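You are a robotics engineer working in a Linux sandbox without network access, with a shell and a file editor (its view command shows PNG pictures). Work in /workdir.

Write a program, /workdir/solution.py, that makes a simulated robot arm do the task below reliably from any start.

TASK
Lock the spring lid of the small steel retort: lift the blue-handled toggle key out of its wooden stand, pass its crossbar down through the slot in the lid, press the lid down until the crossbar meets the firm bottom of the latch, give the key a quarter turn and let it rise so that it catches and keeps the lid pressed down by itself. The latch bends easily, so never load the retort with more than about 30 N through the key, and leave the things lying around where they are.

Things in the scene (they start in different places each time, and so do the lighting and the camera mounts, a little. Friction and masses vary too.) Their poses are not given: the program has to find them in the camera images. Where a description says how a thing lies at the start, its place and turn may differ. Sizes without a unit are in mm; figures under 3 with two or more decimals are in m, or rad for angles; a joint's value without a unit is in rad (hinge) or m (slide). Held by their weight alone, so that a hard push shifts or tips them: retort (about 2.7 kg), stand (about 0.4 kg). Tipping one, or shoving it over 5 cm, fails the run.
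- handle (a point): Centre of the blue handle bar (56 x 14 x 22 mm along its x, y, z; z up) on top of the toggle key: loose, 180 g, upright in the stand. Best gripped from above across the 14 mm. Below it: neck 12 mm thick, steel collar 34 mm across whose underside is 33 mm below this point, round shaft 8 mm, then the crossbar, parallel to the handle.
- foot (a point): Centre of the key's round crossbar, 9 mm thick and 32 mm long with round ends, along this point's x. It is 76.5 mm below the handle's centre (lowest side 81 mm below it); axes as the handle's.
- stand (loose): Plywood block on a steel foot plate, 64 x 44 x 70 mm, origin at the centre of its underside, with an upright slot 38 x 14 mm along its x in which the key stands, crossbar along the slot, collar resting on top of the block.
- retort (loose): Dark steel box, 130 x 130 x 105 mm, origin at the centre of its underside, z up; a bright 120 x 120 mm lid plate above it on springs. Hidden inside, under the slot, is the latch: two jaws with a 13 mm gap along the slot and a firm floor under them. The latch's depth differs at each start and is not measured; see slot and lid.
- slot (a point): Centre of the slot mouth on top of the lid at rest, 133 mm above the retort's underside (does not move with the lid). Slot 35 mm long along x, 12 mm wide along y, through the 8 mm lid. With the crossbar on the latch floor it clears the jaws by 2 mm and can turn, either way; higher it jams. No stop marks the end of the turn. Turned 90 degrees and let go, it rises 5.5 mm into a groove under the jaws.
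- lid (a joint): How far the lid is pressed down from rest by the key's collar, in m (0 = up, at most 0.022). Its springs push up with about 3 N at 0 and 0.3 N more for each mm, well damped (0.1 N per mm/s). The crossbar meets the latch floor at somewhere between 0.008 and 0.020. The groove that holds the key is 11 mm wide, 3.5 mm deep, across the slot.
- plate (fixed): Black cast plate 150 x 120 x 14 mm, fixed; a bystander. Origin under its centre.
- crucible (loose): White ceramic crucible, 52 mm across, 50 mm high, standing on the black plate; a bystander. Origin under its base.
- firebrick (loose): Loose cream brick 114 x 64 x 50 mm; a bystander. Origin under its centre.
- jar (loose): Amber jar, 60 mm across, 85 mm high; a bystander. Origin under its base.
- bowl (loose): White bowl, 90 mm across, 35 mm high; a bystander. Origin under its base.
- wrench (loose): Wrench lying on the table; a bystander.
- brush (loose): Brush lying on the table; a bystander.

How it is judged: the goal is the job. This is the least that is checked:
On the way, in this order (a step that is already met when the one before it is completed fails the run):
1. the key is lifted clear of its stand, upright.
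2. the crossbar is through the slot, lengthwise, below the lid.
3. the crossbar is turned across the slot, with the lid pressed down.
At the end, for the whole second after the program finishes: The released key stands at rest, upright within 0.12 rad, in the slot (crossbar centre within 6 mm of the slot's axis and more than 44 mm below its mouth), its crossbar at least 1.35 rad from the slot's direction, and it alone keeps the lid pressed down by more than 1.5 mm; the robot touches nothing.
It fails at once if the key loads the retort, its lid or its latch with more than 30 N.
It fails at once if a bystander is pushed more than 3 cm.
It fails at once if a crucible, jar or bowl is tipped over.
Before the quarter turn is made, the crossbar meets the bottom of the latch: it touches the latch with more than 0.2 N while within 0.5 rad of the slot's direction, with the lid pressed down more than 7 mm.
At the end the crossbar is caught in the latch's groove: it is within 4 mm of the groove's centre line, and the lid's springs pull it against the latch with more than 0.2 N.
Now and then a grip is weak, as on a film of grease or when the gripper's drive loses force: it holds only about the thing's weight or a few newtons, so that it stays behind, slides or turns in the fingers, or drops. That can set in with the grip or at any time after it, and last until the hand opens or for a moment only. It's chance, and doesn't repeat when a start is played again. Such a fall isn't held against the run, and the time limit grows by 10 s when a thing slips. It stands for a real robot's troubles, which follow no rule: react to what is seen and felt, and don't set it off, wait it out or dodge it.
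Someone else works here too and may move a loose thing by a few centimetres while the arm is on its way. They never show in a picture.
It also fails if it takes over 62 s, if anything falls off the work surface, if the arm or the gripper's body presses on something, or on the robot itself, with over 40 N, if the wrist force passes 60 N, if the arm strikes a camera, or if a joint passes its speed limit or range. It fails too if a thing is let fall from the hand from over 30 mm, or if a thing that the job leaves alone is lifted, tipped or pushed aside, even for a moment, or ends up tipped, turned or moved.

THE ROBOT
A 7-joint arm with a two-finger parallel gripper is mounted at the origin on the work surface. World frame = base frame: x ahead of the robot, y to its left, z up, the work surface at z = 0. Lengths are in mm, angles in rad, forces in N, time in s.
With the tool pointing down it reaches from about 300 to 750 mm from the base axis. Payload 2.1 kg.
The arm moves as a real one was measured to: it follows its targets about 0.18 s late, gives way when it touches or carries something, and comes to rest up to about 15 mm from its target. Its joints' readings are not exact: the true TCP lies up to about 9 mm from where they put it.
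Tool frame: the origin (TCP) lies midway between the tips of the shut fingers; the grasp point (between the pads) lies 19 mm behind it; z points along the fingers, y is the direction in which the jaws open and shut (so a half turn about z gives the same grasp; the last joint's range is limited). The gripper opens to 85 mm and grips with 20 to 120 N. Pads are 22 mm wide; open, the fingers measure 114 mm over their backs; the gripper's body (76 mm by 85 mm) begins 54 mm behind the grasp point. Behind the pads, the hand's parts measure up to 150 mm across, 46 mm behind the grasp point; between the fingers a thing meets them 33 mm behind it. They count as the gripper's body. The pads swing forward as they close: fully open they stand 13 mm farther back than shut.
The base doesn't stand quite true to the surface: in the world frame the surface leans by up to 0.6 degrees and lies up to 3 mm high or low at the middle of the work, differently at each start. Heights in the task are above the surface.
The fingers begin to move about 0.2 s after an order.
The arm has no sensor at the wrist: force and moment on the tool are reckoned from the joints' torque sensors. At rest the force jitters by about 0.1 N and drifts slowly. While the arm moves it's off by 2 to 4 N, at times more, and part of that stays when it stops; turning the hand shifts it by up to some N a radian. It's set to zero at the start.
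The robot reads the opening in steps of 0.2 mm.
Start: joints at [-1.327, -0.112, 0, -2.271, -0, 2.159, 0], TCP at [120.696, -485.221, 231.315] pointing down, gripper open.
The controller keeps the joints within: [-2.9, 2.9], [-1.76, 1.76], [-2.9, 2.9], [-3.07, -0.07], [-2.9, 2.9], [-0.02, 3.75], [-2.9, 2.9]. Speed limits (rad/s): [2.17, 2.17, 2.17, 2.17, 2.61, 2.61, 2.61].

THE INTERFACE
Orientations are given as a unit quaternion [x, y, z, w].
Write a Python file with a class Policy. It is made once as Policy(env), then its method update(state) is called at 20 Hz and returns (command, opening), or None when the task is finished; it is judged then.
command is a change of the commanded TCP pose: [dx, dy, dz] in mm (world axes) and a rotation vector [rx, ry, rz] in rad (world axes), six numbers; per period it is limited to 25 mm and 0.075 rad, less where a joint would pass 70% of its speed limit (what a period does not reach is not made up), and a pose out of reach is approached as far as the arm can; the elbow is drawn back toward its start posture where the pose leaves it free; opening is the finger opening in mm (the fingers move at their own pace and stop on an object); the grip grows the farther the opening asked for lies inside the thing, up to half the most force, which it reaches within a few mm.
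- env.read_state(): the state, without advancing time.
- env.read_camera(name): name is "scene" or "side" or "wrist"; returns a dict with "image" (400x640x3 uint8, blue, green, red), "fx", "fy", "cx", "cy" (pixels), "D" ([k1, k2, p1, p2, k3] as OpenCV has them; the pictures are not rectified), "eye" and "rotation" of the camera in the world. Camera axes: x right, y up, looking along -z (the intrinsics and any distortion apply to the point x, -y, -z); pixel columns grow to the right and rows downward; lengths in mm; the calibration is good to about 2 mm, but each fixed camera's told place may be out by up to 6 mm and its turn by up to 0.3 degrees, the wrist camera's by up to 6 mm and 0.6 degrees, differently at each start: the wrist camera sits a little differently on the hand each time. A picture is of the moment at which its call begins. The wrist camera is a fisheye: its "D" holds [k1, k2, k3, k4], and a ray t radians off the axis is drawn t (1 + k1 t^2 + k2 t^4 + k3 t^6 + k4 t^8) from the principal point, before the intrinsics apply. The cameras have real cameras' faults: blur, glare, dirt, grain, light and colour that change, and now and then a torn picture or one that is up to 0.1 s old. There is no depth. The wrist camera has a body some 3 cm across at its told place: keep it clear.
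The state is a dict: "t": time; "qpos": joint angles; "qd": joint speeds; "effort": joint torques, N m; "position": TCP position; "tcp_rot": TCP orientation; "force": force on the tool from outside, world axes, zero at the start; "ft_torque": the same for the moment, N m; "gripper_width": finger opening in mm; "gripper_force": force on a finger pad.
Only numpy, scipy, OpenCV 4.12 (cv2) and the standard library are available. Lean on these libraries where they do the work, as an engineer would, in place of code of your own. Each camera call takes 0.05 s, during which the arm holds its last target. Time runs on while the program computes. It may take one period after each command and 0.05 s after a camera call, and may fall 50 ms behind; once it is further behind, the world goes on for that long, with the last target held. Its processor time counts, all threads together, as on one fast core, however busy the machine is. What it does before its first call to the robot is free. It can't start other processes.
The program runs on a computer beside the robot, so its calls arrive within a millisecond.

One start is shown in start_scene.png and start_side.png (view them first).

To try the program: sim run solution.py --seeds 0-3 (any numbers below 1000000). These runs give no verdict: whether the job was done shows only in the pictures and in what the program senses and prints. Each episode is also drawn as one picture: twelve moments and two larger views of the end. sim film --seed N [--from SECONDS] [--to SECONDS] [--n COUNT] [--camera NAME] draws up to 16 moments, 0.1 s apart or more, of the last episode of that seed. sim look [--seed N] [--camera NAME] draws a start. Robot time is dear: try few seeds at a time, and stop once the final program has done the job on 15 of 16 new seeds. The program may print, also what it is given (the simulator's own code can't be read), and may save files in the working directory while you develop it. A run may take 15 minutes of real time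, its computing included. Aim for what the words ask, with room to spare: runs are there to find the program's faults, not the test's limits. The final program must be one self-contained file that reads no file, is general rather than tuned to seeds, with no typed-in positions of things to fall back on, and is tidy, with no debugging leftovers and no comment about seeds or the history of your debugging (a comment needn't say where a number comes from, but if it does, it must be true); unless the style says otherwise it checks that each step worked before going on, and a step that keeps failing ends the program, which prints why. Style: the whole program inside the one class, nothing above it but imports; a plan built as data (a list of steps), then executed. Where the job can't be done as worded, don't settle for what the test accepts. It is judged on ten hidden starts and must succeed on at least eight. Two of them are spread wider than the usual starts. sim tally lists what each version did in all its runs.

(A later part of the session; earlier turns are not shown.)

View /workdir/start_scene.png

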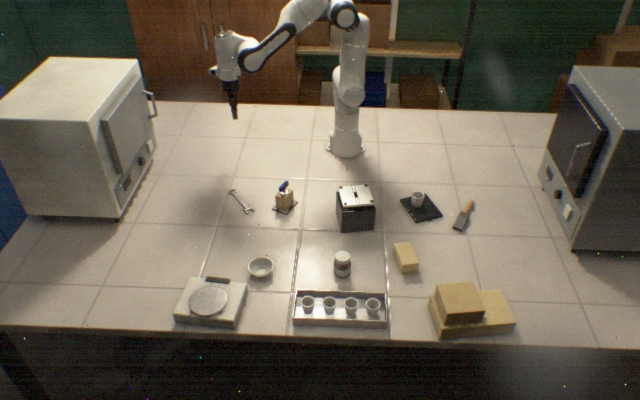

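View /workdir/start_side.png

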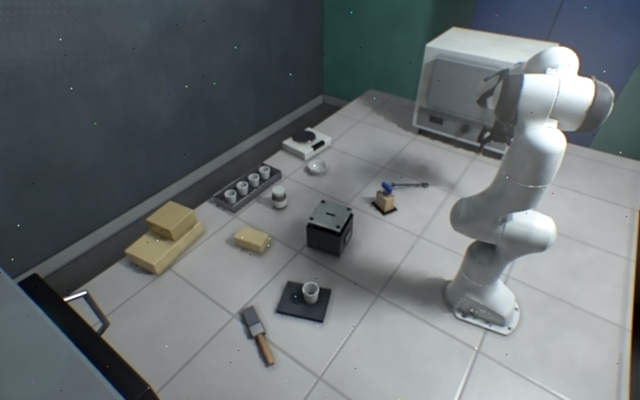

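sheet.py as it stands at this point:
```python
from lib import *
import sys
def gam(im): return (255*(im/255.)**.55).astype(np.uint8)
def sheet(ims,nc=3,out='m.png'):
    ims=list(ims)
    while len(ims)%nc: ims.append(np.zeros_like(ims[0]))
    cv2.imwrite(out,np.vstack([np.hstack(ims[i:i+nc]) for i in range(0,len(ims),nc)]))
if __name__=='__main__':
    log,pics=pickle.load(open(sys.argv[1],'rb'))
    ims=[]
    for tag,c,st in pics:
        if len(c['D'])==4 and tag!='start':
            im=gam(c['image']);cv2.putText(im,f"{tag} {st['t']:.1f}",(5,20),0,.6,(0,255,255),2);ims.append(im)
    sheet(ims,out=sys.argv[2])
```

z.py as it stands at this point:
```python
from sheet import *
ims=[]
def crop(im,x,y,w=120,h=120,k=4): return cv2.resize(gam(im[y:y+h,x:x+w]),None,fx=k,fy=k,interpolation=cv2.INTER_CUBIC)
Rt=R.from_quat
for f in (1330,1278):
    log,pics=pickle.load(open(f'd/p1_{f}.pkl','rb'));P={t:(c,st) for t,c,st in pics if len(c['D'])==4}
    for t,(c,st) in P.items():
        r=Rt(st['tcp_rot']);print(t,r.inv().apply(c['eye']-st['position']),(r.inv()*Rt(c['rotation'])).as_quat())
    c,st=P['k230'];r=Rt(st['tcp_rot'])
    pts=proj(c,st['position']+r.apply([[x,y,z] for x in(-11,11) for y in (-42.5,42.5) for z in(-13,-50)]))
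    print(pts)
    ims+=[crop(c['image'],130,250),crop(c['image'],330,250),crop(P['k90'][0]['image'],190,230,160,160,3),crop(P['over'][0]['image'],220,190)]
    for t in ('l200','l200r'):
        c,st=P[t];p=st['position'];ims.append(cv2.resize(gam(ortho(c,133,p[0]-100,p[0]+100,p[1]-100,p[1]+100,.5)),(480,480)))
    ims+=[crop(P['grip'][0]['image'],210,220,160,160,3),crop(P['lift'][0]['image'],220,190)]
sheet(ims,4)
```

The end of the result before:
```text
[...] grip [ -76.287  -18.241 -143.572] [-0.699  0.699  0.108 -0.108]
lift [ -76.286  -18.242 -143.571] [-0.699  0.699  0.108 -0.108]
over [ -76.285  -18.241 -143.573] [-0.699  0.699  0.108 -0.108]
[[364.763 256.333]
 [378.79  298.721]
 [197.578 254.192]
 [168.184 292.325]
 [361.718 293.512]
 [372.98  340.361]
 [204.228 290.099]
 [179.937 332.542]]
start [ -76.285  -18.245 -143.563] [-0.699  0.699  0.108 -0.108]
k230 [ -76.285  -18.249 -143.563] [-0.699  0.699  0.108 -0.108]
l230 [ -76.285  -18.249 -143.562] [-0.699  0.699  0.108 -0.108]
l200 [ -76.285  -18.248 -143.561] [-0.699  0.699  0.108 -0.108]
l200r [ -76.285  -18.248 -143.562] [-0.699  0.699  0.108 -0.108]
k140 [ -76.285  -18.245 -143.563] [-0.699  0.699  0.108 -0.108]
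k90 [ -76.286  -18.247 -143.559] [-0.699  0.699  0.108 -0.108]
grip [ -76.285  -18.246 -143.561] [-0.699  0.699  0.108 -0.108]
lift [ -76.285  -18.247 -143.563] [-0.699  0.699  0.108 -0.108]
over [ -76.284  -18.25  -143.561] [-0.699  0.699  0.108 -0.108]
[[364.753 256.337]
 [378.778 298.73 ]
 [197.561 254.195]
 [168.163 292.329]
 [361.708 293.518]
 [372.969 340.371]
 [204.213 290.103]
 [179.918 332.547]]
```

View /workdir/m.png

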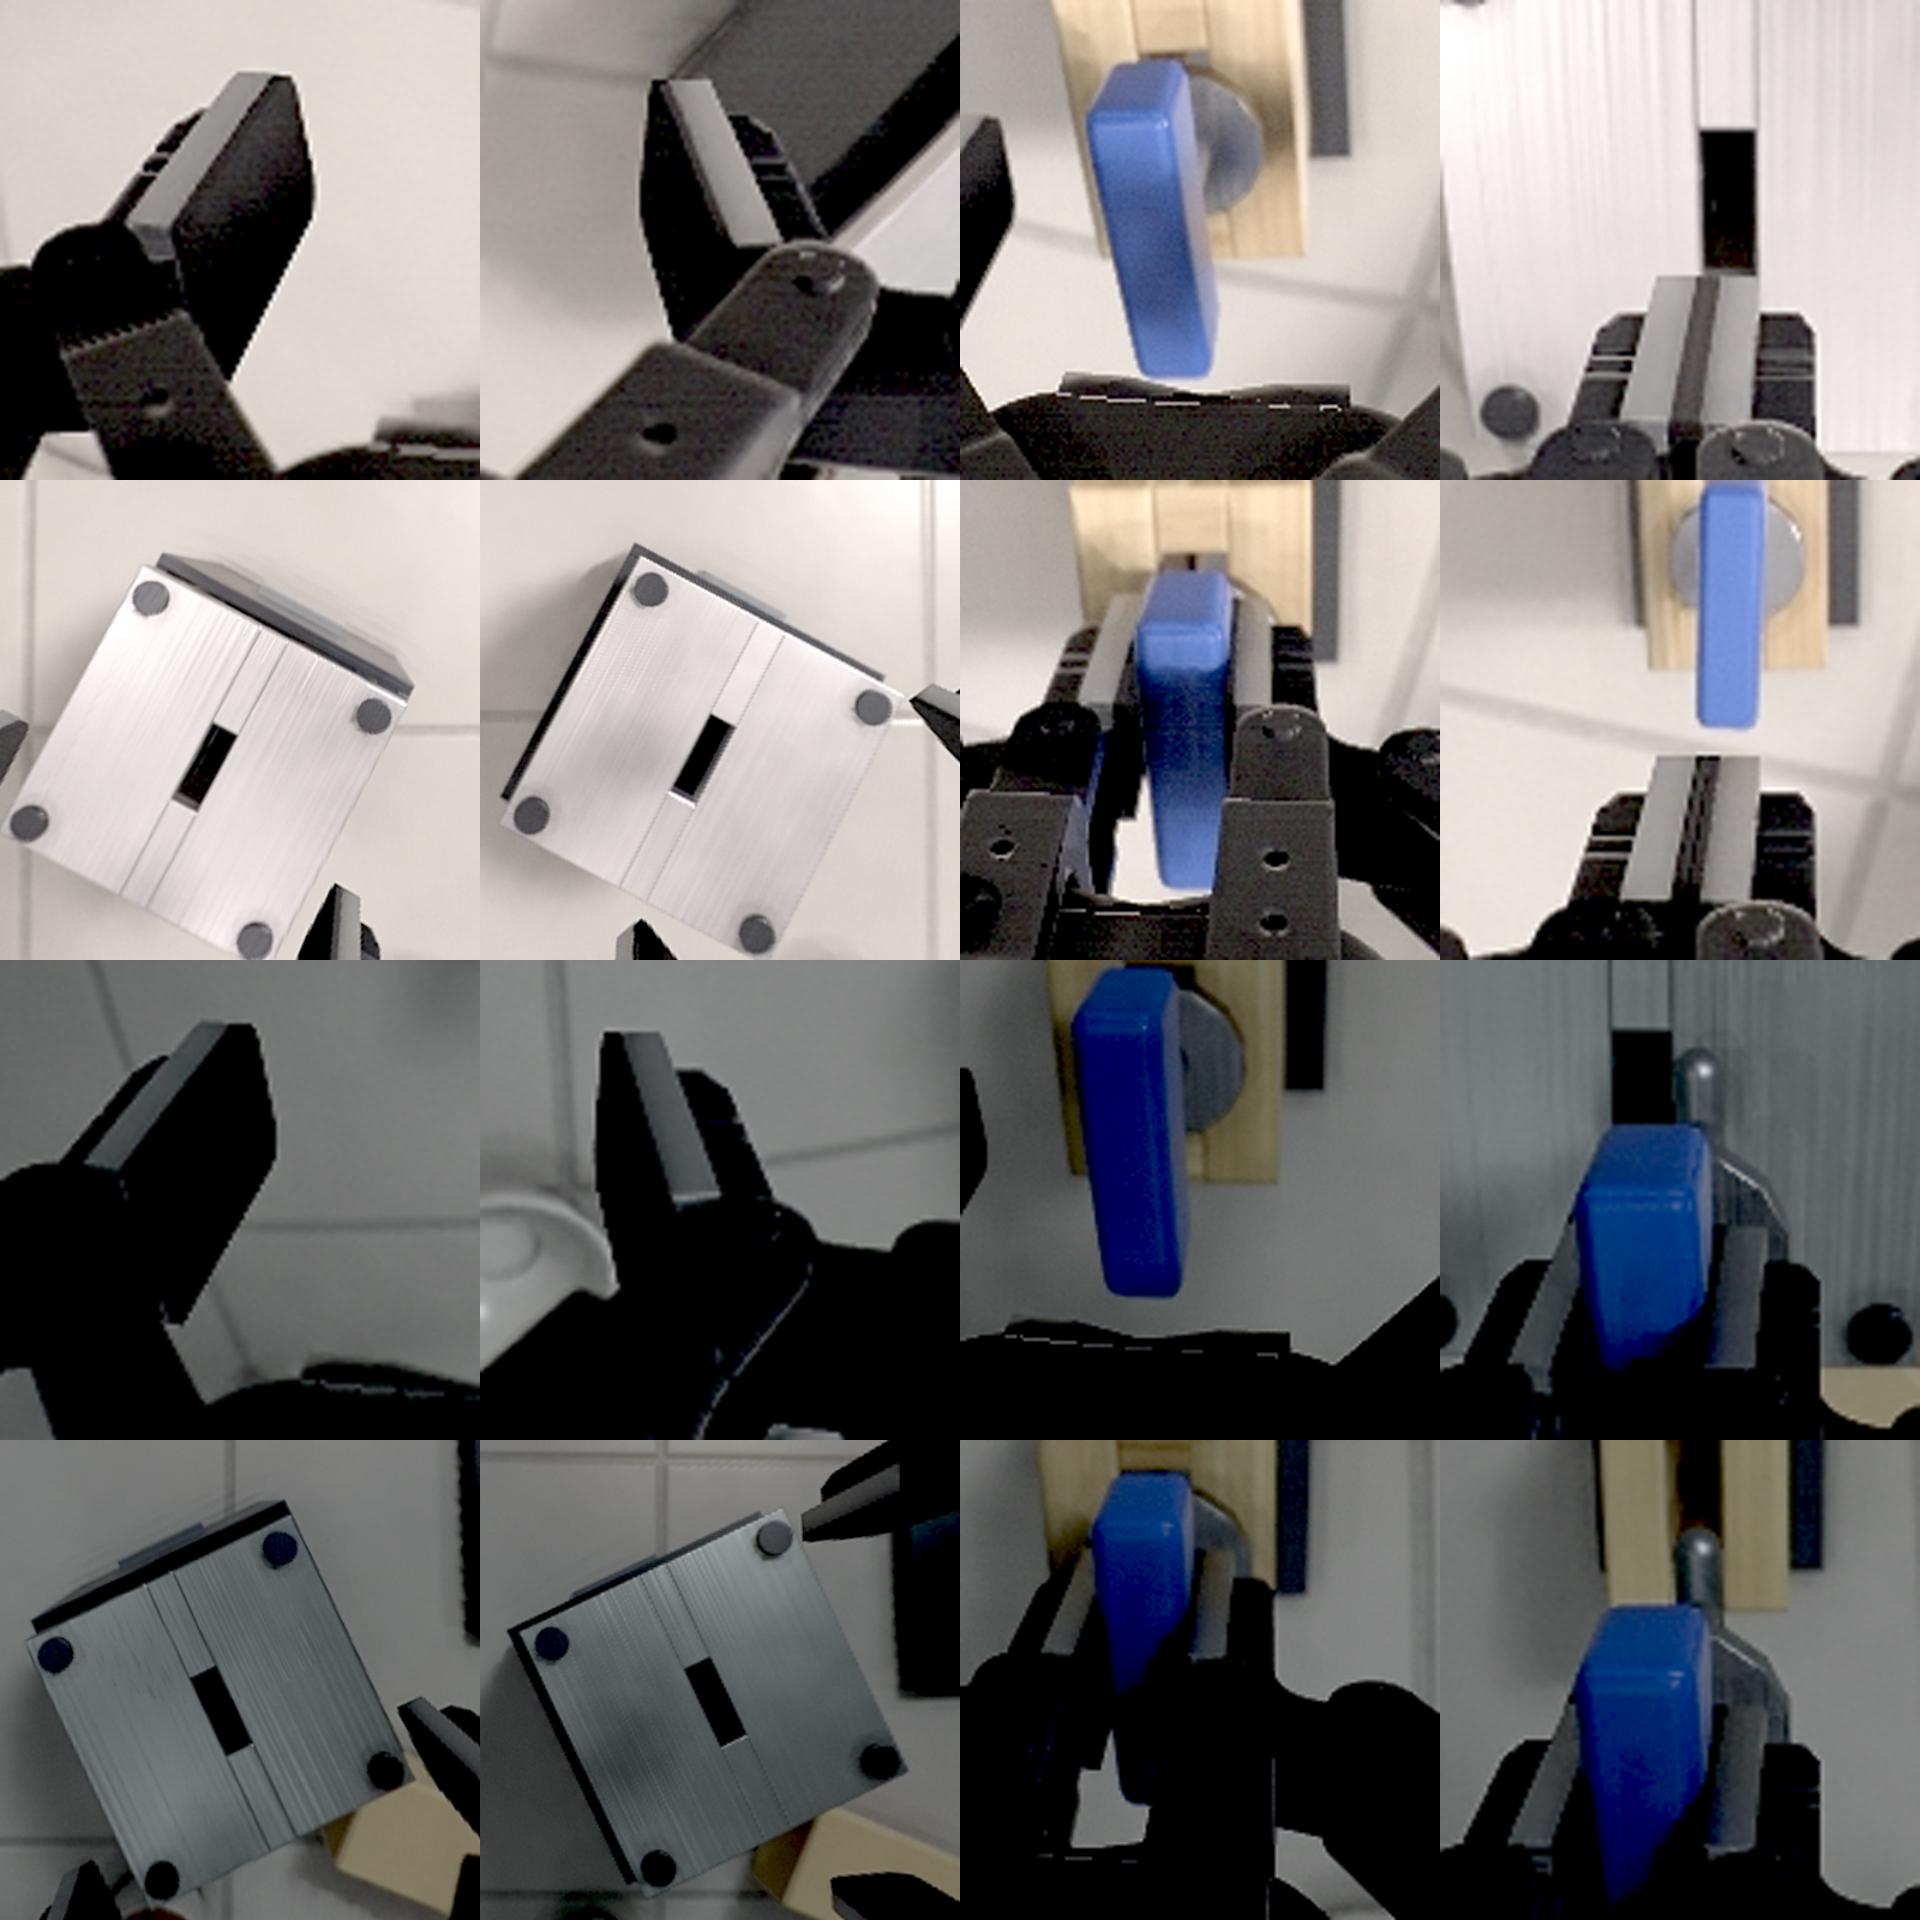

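```bash
cd /workdir; cat > fit.py <<'E'
from sheet import *
from scipy.optimize import least_squares
import itertools,time
def T(r,p):
    M=np.eye(4);M[:3,:3]=r.as_matrix();M[:3,3]=p;return M
def D(x): return T(R.from_rotvec(x[3:]),x[:3])
def ap(M,P): return P@M[:3,:3].T+M[:3,3]
inv=np.linalg.inv
def pix(c,q): return cv2.fisheye.projectPoints(np.ascontiguousarray(q)[None],np.zeros(3),np.zeros(3),K(c),c['D'])[0][0]
def camT(c): return T(R.from_quat(c['rotation'])*R.from_euler('x',np.pi),c['eye'])
def tcpT(st): return T(R.from_quat(st['tcp_rot']),st['position'])
def box(h): return np.array(list(itertools.product(*[(-a,a) for a in h])),float)
def ball(r):
    i=np.arange(150)+.5;z=1-2*i/150;a=i*2.39996;s=np.sqrt(1-z*z)
    return r*np.vstack([np.c_[s*np.cos(a),s*np.sin(a),z],np.eye(3),-np.eye(3)])
def rbox(h,r): return (box(np.array(h)-r)[:,None]+ball(r)).reshape(-1,3)
def cyl(x,y,r,z0,z1):
    a=np.linspace(0,2*np.pi,32,endpoint=False);return np.vstack([np.c_[x+r*np.cos(a),y+r*np.sin(a),0*a+z] for z in (z0,z1)])
def outline(c,M,body,n):
    q=ap(M,body);h=body[cv2.convexHull((1000*q[:,:2]/q[:,2:]).astype(np.float32),returnPoints=False)[:,0]]
    h=np.vstack([h,h[:1]]);s=np.r_[0,np.cumsum(np.linalg.norm(np.diff(pix(c,ap(M,h)),axis=0),axis=1))]
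    at=lambda u:np.stack([np.interp(u%s[-1],s,h[:,k]) for k in range(3)],1)
    u=np.arange(n)*s[-1]/n;t=pix(c,ap(M,at(u+1)))-pix(c,ap(M,at(u-1)));t/=np.linalg.norm(t,axis=1)[:,None]
    return at(u),np.c_[t[:,1],-t[:,0]]
def edges(img,uv,nr,reach,pol):
    s=np.arange(-reach-1,reach+1.01,.25);m=(uv[:,None]+nr[:,None]*s[:,None]).astype(np.float32)
    v=cv2.remap(img,m[...,0],m[...,1],cv2.INTER_LINEAR);g=v[:,6:]-v[:,:-6];s=s[3:-3]
    g=np.abs(g) if pol==0 else g*pol
    g=cv2.GaussianBlur(g,(7,1),1.5);i=g.argmax(1);ok=(i>0)&(i<len(s)-1)
    return uv+nr*s[i][:,None],g.max(1)*ok
def gray(c): return cv2.GaussianBlur(cv2.cvtColor(c['image'],cv2.COLOR_BGR2GRAY).astype(np.float32),(0,0),.7)
def blue(c):
    im=cv2.GaussianBlur(c['image'].astype(np.float32),(0,0),.7);return im[...,0]-np.maximum(im[...,1],im[...,2])
def fit(c,M0,parts,sig,reaches,x=None,draw=None):
    x=np.zeros(6) if x is None else x
    for reach in reaches:
        M=M0@D(x);P=[];N=[];U=[];I=[]
        for j,(img,body,n,pol,keep) in enumerate(parts):
            p,nr=outline(c,M,body,n);u,g=edges(img,pix(c,ap(M,p)),nr,reach,pol)
            k=np.ones(n,bool) if keep is None else keep(p,M)
            if k.sum()==0: continue
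            k&=g>max(.25*np.percentile(g[k],75),1.5)
            P.append(p[k]);N.append(nr[k]);U.append(u[k]);I.append(np.full(k.sum(),j))
        P,N,U,I=map(np.concatenate,(P,N,U,I))
        res=lambda x:((pix(c,ap(M0@D(x),P))-U)*N).sum(1)
        sc=max(reach/4,.5)
        def f(x):
            r=res(x)/sc;return np.r_[np.sign(r)*np.sqrt(np.log1p(r*r)),.4*x/sig]
        x=least_squares(f,x,x_scale=sig,max_nfev=15).x
    r=res(x)
    if draw is not None:
        k=4;lo=U.min(0)-10;w=(U.max(0)+10-lo).max();k=480/w
        im=cv2.warpAffine(gam(c['image']),np.float32([[k,0,-lo[0]*k],[0,k,-lo[1]*k]]),(480,480),flags=cv2.INTER_CUBIC)
        for u,p in zip(U,pix(c,ap(M0@D(x),P))):
            cv2.circle(im,tuple(((u-lo)*k).round().astype(int)),1,(0,0,255),-1);cv2.circle(im,tuple(((p-lo)*k).round().astype(int)),1,(0,255,0),-1)
        draw.append(im)
    return M0@D(x),r,I,(P,N,U)
def show(M): return np.r_[M[:3,3],R.from_matrix(M[:3,:3]).as_euler('xyz')]
E
cat > t1.py <<'E'
from fit import *
ims=[]
for f,(lx,ly,la) in ((1330,(542.5,-2.5,-.49)),(1278,(657.5,70,.47))):
    log,pics=pickle.load(open(f'd/p1_{f}.pkl','rb'));P={t:(c,st) for t,c,st in pics if len(c['D'])==4}
    for t in ('l230','l200','l200r','over'):
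        c,st=P[t];p=st['position'];o=ortho(c,133,p[0]-100,p[0]+100,p[1]-100,p[1]+100,1)
        g=np.log(cv2.cvtColor(o,cv2.COLOR_BGR2GRAY).astype(np.float32)+10);dk=cv2.GaussianBlur(cv2.morphologyEx(g,cv2.MORPH_BLACKHAT,np.ones((21,21),np.uint8)),(0,0),3)
        sc=1;Mr=np.array([[np.cos(la),-np.sin(la)],[np.sin(la),np.cos(la)]])
        for q in [(50,50),(50,-50),(-50,50),(-50,-50),(-10,0)]:
            d=Mr@q; sc=sc*cv2.warpAffine(dk,np.float32([[1,0,-d[1]],[0,1,-d[0]]]),dk.shape[::-1])
        i=np.unravel_index(sc.argmax(),sc.shape)
        W=T(R.from_euler('z',la),[p[0]-100+i[0],p[1]-100+i[1],133]);g=gray(c)
        parts=[(g,cyl(x,y,7,0,3),24,1,None) for x in(-50,50) for y in(-50,50)]+[(g,box([17.5,6,0]),30,1,None)]
        M,r,I,_=fit(c,inv(camT(c))@W,parts,np.array([10,10,10,.02,.02,.1]),(8,4,2))
        M2,r2,I2,(Pp,N,U)=fit(c,M,parts+[(g,box([60,60,0]),80,0,None)],np.array([1e-3]*3+[1e-6]*3),(3,),draw=ims)
        print(t,show(camT(c)@M),[(round(r2[I2==j].mean(),2),round(r2[I2==j].std(),2)) for j in range(6)])
sheet(ims,4)
E
python3 t1.py | sed 's/np.float64//g'
```

View /workdir/m.png

```text
l230 [558.814 -13.702 142.448  -0.008  -0.019  -0.49 ] [((0.14), (0.14)), ((-0.01), (0.72)), ((0.29), (0.16)), ((0.11), (0.18)), ((0.21), (0.34)), ((-0.04), (0.96))]
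l200 [558.759 -12.91  142.124  -0.01   -0.019  -0.489] [((0.09), (0.23)), ((-0.03), (0.61)), ((0.27), (0.18)), ((0.05), (0.2)), ((0.17), (0.43)), ((-0.08), (1.13))]
l200r [555.08   -8.305 142.226   0.002  -0.028  -0.488] [((-0.21), (0.91)), ((0.21), (0.16)), ((0.27), (0.14)), ((0.03), (0.38)), ((0.29), (0.51)), ((-0.0), (0.8))]
over [558.844 -13.272 142.443  -0.013  -0.021  -0.489] [((0.18), (0.18)), ((0.21), (0.25)), ((0.25), (0.2)), ((0.17), (0.17)), ((0.06), (0.19)), ((-0.29), (0.93))]
l230 [669.086  59.018 138.062  -0.02   -0.01    0.441] [((0.07), (0.11)), ((-0.16), (0.57)), ((0.02), (0.26)), ((-0.6), (0.67)), ((-0.33), (0.3)), ((-0.11), (1.12))]
l200 [668.509  59.743 137.916  -0.024  -0.006   0.442] [((0.06), (0.23)), ((-0.36), (0.78)), ((0.0), (0.22)), ((-0.81), (0.9)), ((-0.34), (0.37)), ((-0.1), (0.86))]
l200r [666.298  64.315 137.692  -0.     -0.027   0.442] [((-0.39), (0.82)), ((-0.42), (0.72)), ((-0.07), (0.18)), ((-1.02), (1.07)), ((-0.09), (0.44)), ((0.5), (0.8))]
over [668.851  59.228 138.083  -0.02   -0.008   0.44 ] [((0.11), (0.14)), ((-0.34), (0.87)), ((-0.15), (0.29)), ((-0.6), (0.63)), ((-0.27), (0.4)), ((-0.32), (0.98))]
```

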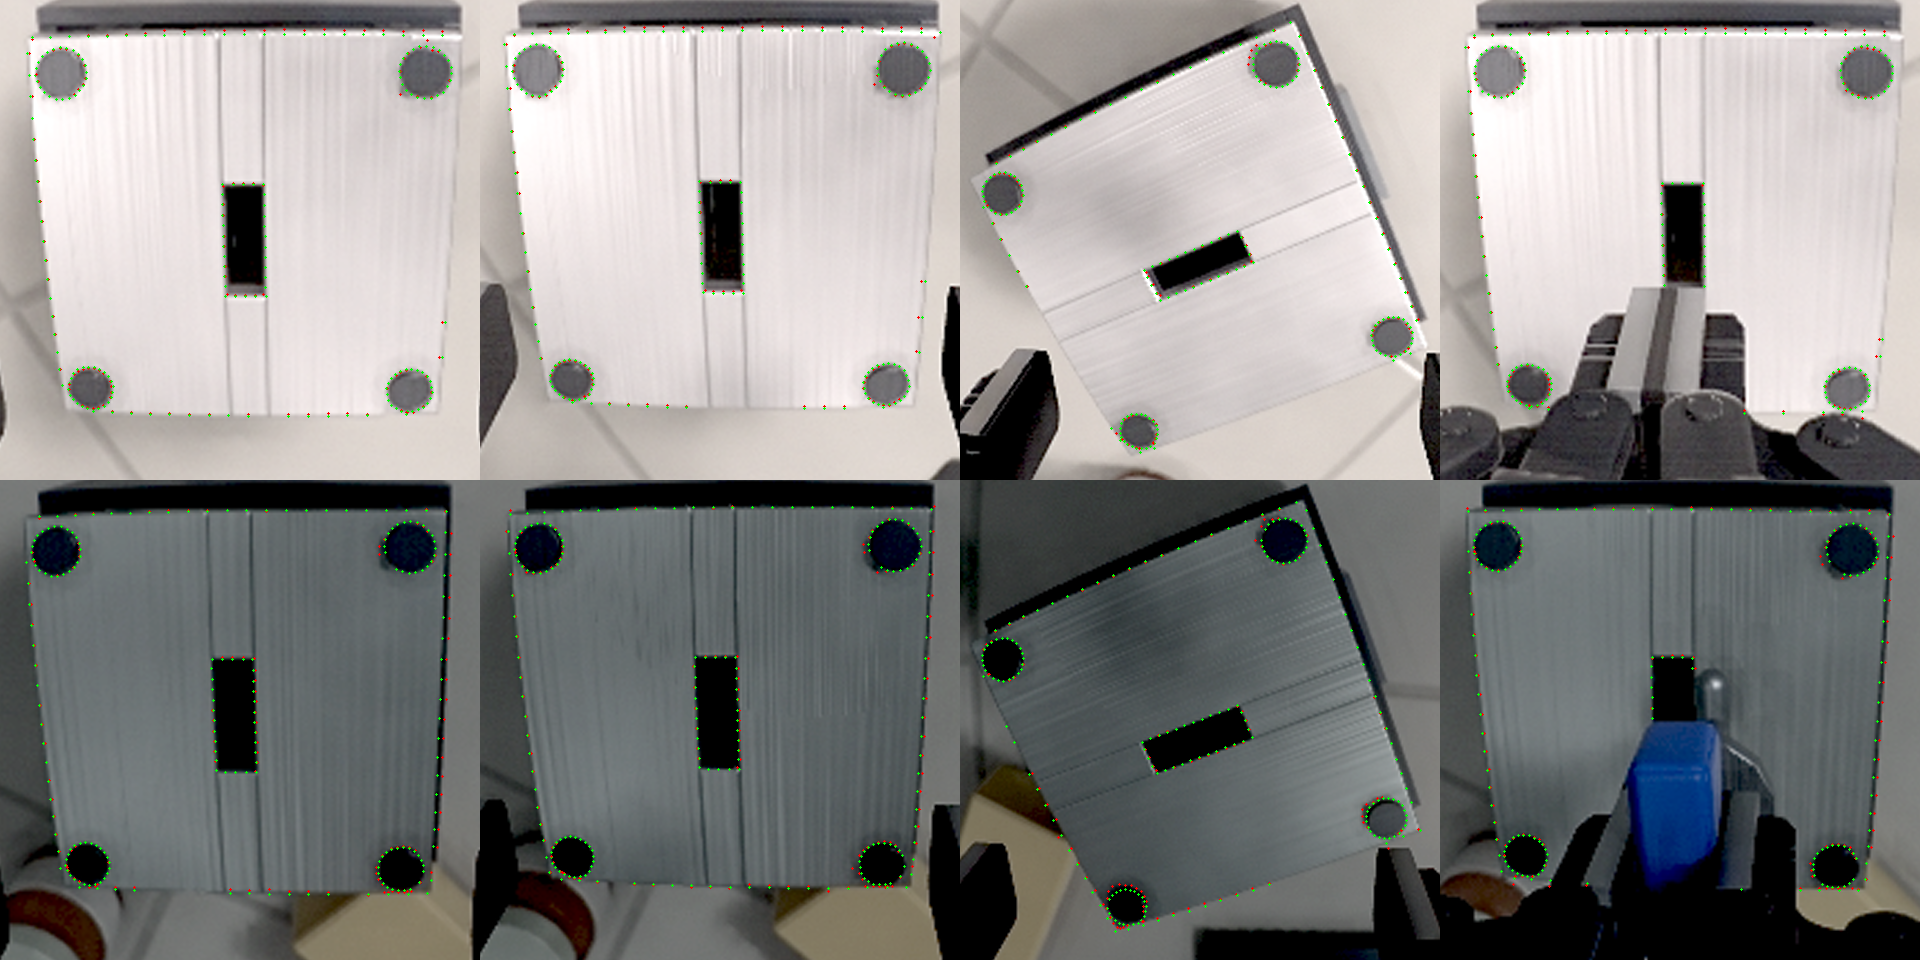

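```bash
cd /workdir; cat >> t1.py <<'E'
E
cat > t2.py <<'E'
from fit import *
ims=[]
HB=rbox([28,7,11],2.5);CB=rbox([16,4.5,4.5],4.5)+[0,0,-76.5]
for f,(lx,ly,lz,la),(kx,ky,ka) in ((1330,(558.8,-13,142,-.49),(469,-231,.22)),(1278,(668.5,59.5,138,.44),(600,-283,-.09))):
    log,pics=pickle.load(open(f'd/p1_{f}.pkl','rb'));P={t:(c,st) for t,c,st in pics if len(c['D'])==4}
    obs=[];W=T(R.from_euler('z',la),[lx,ly,lz])
    for t in ('l230','l200','l200r','over'):
        c,st=P[t];g=gray(c)
        parts=[(g,cyl(x,y,7,0,3),24,1,None) for x in(-50,50) for y in(-50,50)]+[(g,box([17.5,6,0]),30,1,None)]
        M,r,I,o=fit(c,inv(camT(c))@W,parts,np.array([10,10,10,.02,.02,.1]),(12,8,4,2))
        obs.append((c,tcpT(st),o))
    X0=inv(tcpT(st))@camT(c)
    def f_(x):
        X=T(R.identity(),x[:3])@X0@D(np.r_[0,0,0,x[3:6]])
        return np.concatenate([((pix(c,ap(inv(A@X)@W@D(x[6:]),Pp))-U)*N).sum(1) for c,A,(Pp,N,U) in obs]+[x[:6]/np.array([4,4,4,.006,.006,.006])])
    s=least_squares(f_,np.zeros(12),loss='soft_l1',f_scale=.5,x_scale=[1,1,1,.005,.005,.005]*2);x=s.x
    print('cam',x[:6],'lid',show(W@D(x[6:])),s.fun.std())
    X=T(R.identity(),x[:3])@X0@D(np.r_[0,0,0,x[3:6]])
    # fingertip corners
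    for t in ('k230','k140','k90','grip','lift','over'):
        c,st=P[t];b=blue(c);C=tcpT(st)@X
        if t=='k230':
            uv=np.argwhere(b>.5*b.max()).mean(0)[::-1];p=onz(c,uv,108)[0];H=T(R.from_euler('z',ka),p)
        held=t in('grip','lift','over')
        if held and f==1330 and t!='grip': continue
        M0=inv(C)@H if not held else M
        parts=[(b,HB,100,-1,(lambda p,M:p[:,0]<-8) if held else None)]
        if t in('lift','over'): parts.append((gray(c),CB,50,0,lambda p,M:p[:,0]<-8))
        M,r,I,o=fit(c,M0,parts,np.array([10,10,10 if not held else 1,.02,.02,.1]),(12,8,4,2,2),draw=ims)
        print(t,show(C@M),show(X@M),r.mean(),r.std())
        H=C@M
    c,st=P['k230']
    a=.09 
    for uv in ([(202.5,269),(209,298),(372.5,270),(370,300)] if f==1330 else [(193,266),(199,297),(361,268),(359,300)]):
        n=cv2.fisheye.undistortPoints(np.array([[uv]],float),K(c),c['D'])[0,0];d=X[:3,:3]@np.r_[n,1];print(X[:3,3]+d*(-13-X[2,3])/d[2])
sheet(ims,4)
E
python3 t2.py | sed 's/np.float64//g'
```

View /workdir/m.png

```text
cam [-2.755  6.821 -2.196  0.009  0.018  0.   ] lid [553.452 -13.494 143.122   0.004  -0.012  -0.484] 0.32420750065509746
k230 [ 484.333 -247.644  106.542   -0.04     0.022    0.278] [ 12.9    24.087 125.025   3.105  -0.032  -0.084] 0.05700580411652686 0.36853008112000796
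k140 [ 484.43  -245.13   109.663   -0.023    0.034    0.271] [11.562 16.49  30.122  3.119 -0.022 -0.044] 0.02812374695882619 0.27267960004916153
k90 [ 485.221 -244.113  109.162   -0.017   -0.006    0.279] [ 11.883  16.889 -18.819   3.12    0.012  -0.052] 0.01058656959730833 0.30476854833276884
grip [ 485.4   -250.625  110.024   -0.037   -0.02    -0.217] [  9.739  21.411 -18.902   3.105   0.021   0.443] -0.37061187060324247 0.9243098544298192
[ -5.757  45.607 -13.   ]
[ 12.674  44.892 -13.   ]
[ -6.144 -43.244 -13.   ]
[ 12.594 -43.6   -13.   ]
cam [-2.709  3.132  1.849  0.006  0.026  0.001] lid [664.122  60.317 134.87    0.003  -0.003   0.448] 0.4939384310193942
k230 [ 603.638 -297.16    99.989   -0.075    0.006   -0.109] [  7.517  14.721 131.013   3.076  -0.016  -0.003] 0.037171829997671844 0.3627982783116896
k140 [ 602.382 -295.972  104.01    -0.046    0.03    -0.098] [ 3.358 12.748 34.247  3.098 -0.021  0.025] 0.03506150760841694 0.518540090504244
k90 [ 602.577 -294.674  104.678   -0.088    0.      -0.101] [  2.3    14.289 -14.977   3.043   0.003   0.016] 0.0292399107508534 0.44164123054546883
grip [ 611.863 -285.723  102.877   -0.17    -0.008   -0.044] [ 10.418   1.838 -12.159   2.965   0.007  -0.041] 0.13027848936812886 0.5491861829184145
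lift [ 610.197 -282.539  222.301   -0.183   -0.117   -0.021] [ 9.448  2.67  -9.054  2.949  0.107 -0.06 ] -0.06293729027635822 0.6311807283446846
over [656.383  67.854 228.203  -0.16   -0.205   0.419] [  2.997   4.336 -11.048   2.972   0.199   0.049] -0.20830374313377492 0.7100836565667743
[ -8.975  44.061 -13.   ]
[ 10.209  44.082 -13.   ]
[ -9.031 -41.294 -13.   ]
[ 10.274 -41.722 -13.   ]
```

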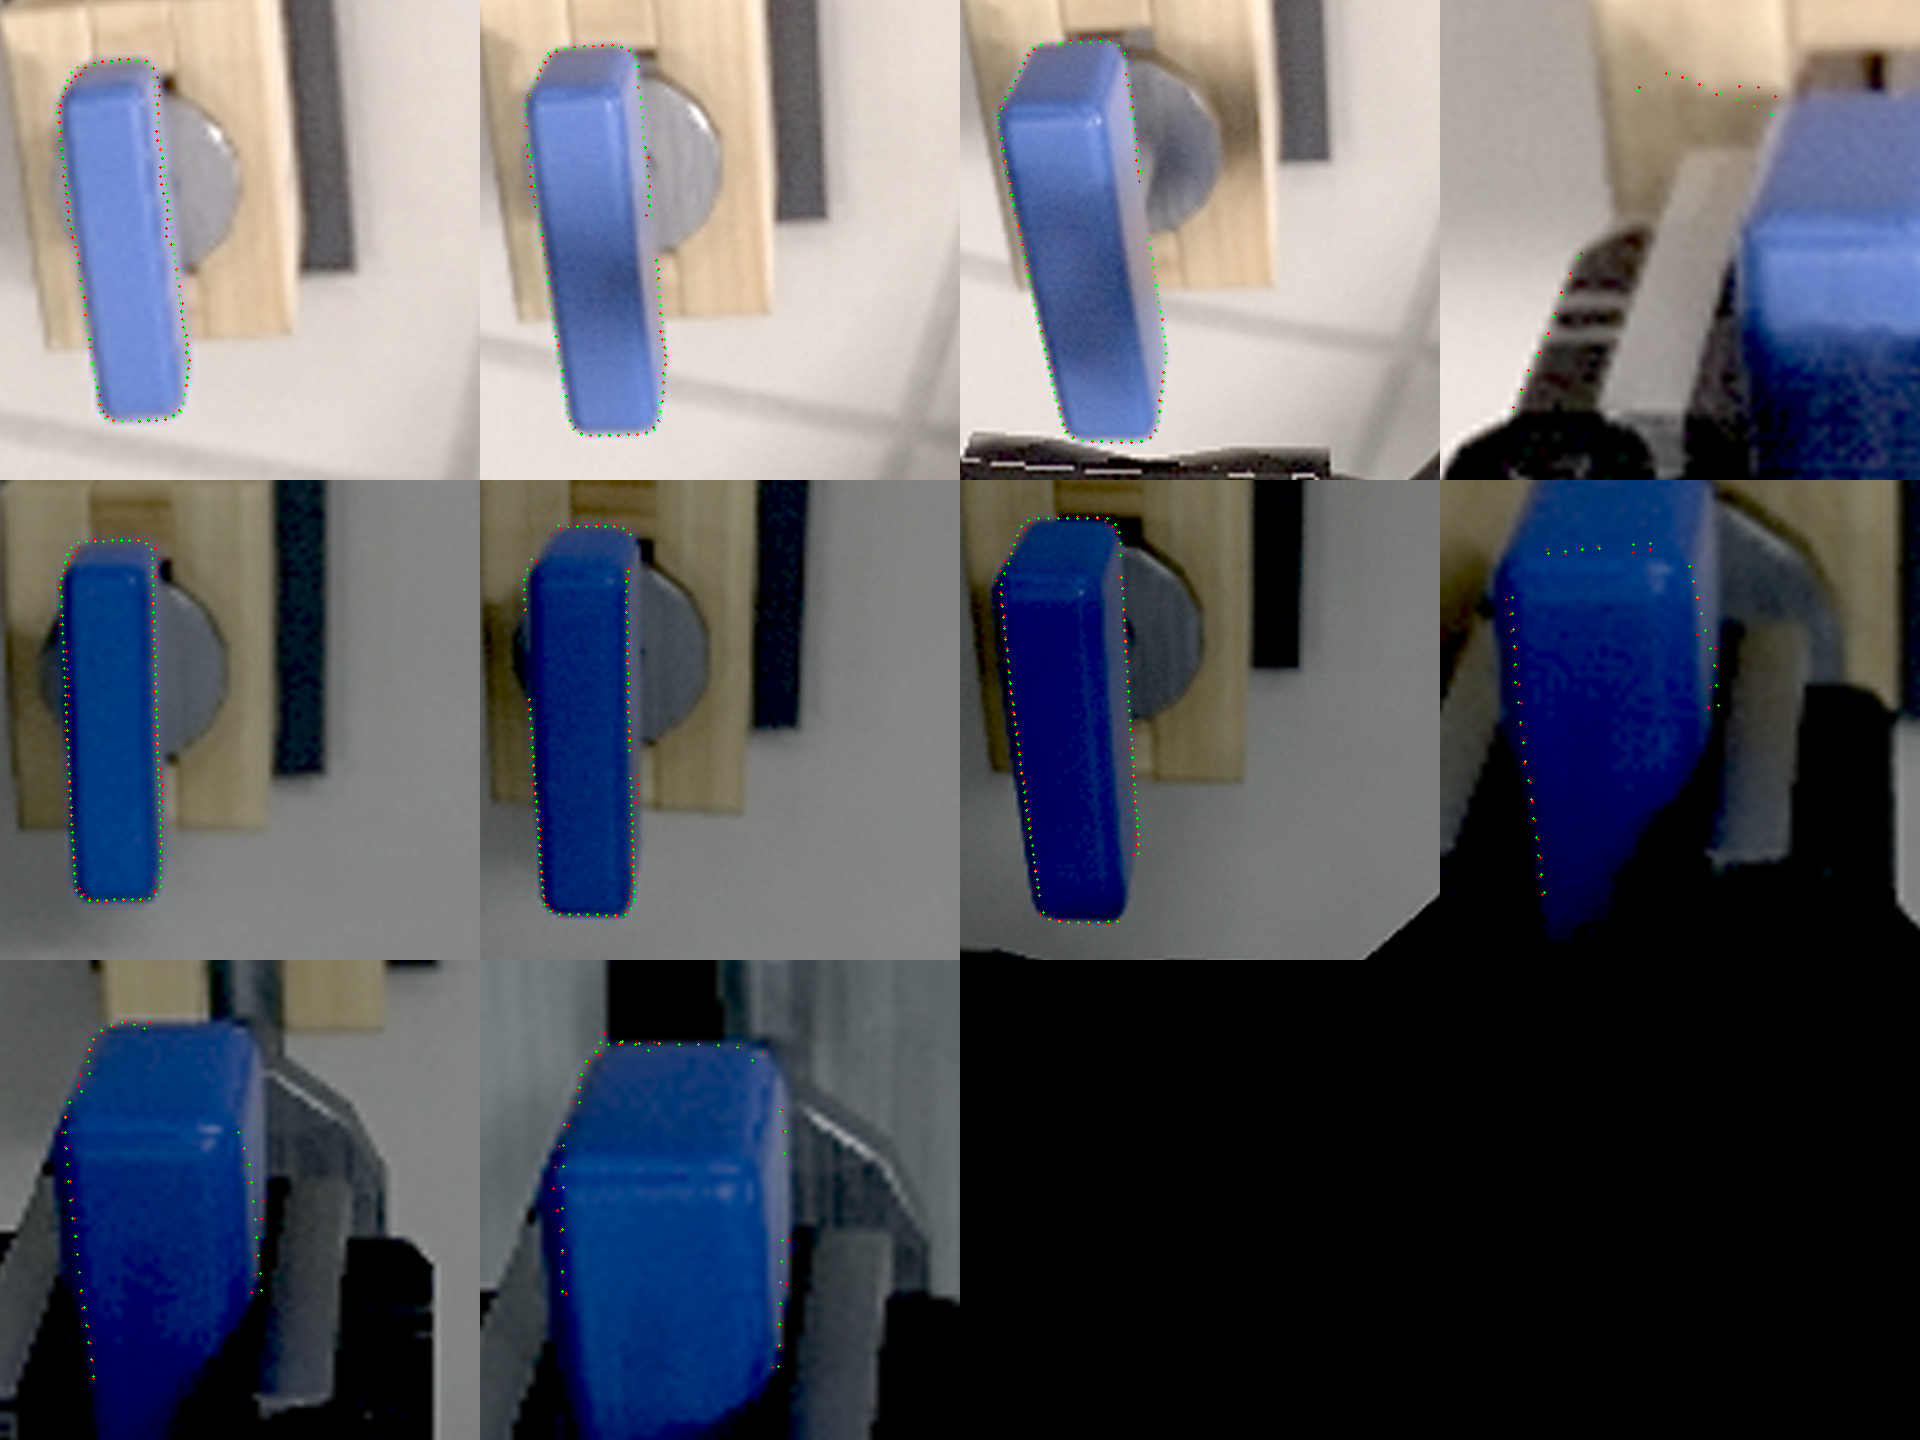

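```bash
cd /workdir; (cat lib.py; cat <<'E'
class Policy:
    def __init__(s,env):
        s.env=env; s.log=[]; s.pics=[]; s.open=85
        s.p=np.array([120.696,-485.221,231.315]);s.r=R.from_euler('z',-1.327)*R.from_euler('x',np.pi)
        s.cp,s.cr=s.p.copy(),s.r;s.b=np.zeros(6);s.g=s.run();s.gain=0;s.kp=0;s.dith=0;s.h=[];s.k=0
    def update(s,st):
        s.st=st;s.k+=1
        try: next(s.g)
        except StopIteration:
            pickle.dump((s.log,s.pics),open(f'/workdir/d/p2_{s.id}.pkl','wb')); return None
        s.h.append((s.p.copy(),s.r));p,r=s.h[max(0,len(s.h)-5)]
        e=np.r_[p-st['position'],(r*R.from_quat(st['tcp_rot']).inv()).as_rotvec()]
        s.b+=s.gain*e;b=s.b+s.kp*e
        ph=s.k*np.pi/2
        b=b+s.dith*np.array([np.sin(ph),np.cos(ph),0,.004*np.sin(ph),.004*np.cos(ph),.006*np.sin(ph)])
        cp=s.p+b[:3];cr=R.from_rotvec(b[3:])*s.r;c=np.r_[cp-s.cp,(cr*s.cr.inv()).as_rotvec()];s.cp,s.cr=cp,cr
        s.log.append(dict(st,cp=s.cp.copy(),cr=s.cr.as_quat(),e=e,mode=(s.gain,s.kp,s.dith)))
        return c,s.open
    def snap(s,tag,n='wrist'):
        st=s.env.read_state();c=s.env.read_camera(n);s.pics.append((tag,c,st));return c
    def wait(s,n):
        for _ in range(n): yield
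    def move(s,p,yaw,v=300,tilt=(0,0)):
        r=R.from_rotvec([*tilt,0])*R.from_euler('z',yaw)*R.from_euler('x',np.pi);d=np.array(p)-s.p;w=(r*s.r.inv()).as_rotvec()
        n=int(max(np.linalg.norm(d)/v,np.linalg.norm(w)/.8,.2)*1.5*20)
        u=np.linspace(0,1,n+1);u=np.diff(3*u*u-2*u**3)
        for k in u:
            s.p=s.p+d*k;s.r=R.from_rotvec(w*k)*s.r
            yield
    def run(s):
        cs=[s.snap('start',n) for n in ('scene','side')];s.id=int(cs[0]['eye'][2]);s.snap('start')
        (_,lx,ly,la),(kx,ky,ka)=coarse(cs);print(s.id,lx,ly,la,kx,ky,ka);s.pics.append(('coarse',None,(lx,ly,la,kx,ky,ka)))
        L=np.array([lx+8,ly-8,0])
        for d,y,t in [((0,0,220),0,(0,0)),((0,0,340),0,(0,0)),((0,0,190),0,(0,0)),((0,0,210),1.3,(0,0)),((0,0,300),1.3,(0,0)),((0,0,210),0,(0,0)),((0,0,210),-1.3,(0,0)),((0,0,220),0,(.35,0)),((0,0,220),0,(-.35,0)),((0,0,220),0,(0,.3)),((0,0,220),0,(0,-.3)),((0,60,230),0,(0,0)),((0,-60,230),0,(0,0)),((-60,0,260),0,(0,0)),((0,0,220),0,(0,0))]:
            yield from s.move(L+d,la+y,tilt=t);yield from s.wait(12);s.snap('lid')
        for m in [(.12,0,0),(.2,.6,0),(.15,.3,3)]:
            for d in ((30,20,240),(27,22,220),(29,19,220)):
                yield from s.move(L+d,la,100);s.gain,s.kp,s.dith=m;yield from s.wait(30);s.gain,s.kp,s.dith=0,0,0
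E
) > probe2.py; sim run probe2.py --seeds 2-3; ls d
```

```text
seed 2: ran (47.98 s, 0.23 s of it while the program computed)
  peaks (forces smoothed over 0.04 s; joint_speed as a share of its limit): {'wrist_N': 2.54, 'joint_speed': 0.53}; upsets: ['retort was moved 19 mm at 6.6 s']
  printed:
    1316 645.0 -27.5 -0.43079632679489555 586.7424242424242 -274.90530303030306 -0.5233165266835189
seed 3: ran (47.68 s, 0.23 s of it while the program computed)
  peaks (forces smoothed over 0.04 s; joint_speed as a share of its limit): {'wrist_N': 2.4, 'joint_speed': 0.4}; upsets: ['retort was moved 25 mm at 2.6 s']
  printed:
    1327 470.0 52.5 0.04920367320510488 464.4270833333333 -223.984375 -0.45179579352558386
seed 2 drawn, picture: /workdir/pics/film_6_2.png
seed 3 drawn, picture: /workdir/pics/film_6_3.png
2 run
p1_1278.pkl
p1_1330.pkl
p2_1316.pkl
p2_1327.pkl
s0_0.pkl
s0_1.pkl
```

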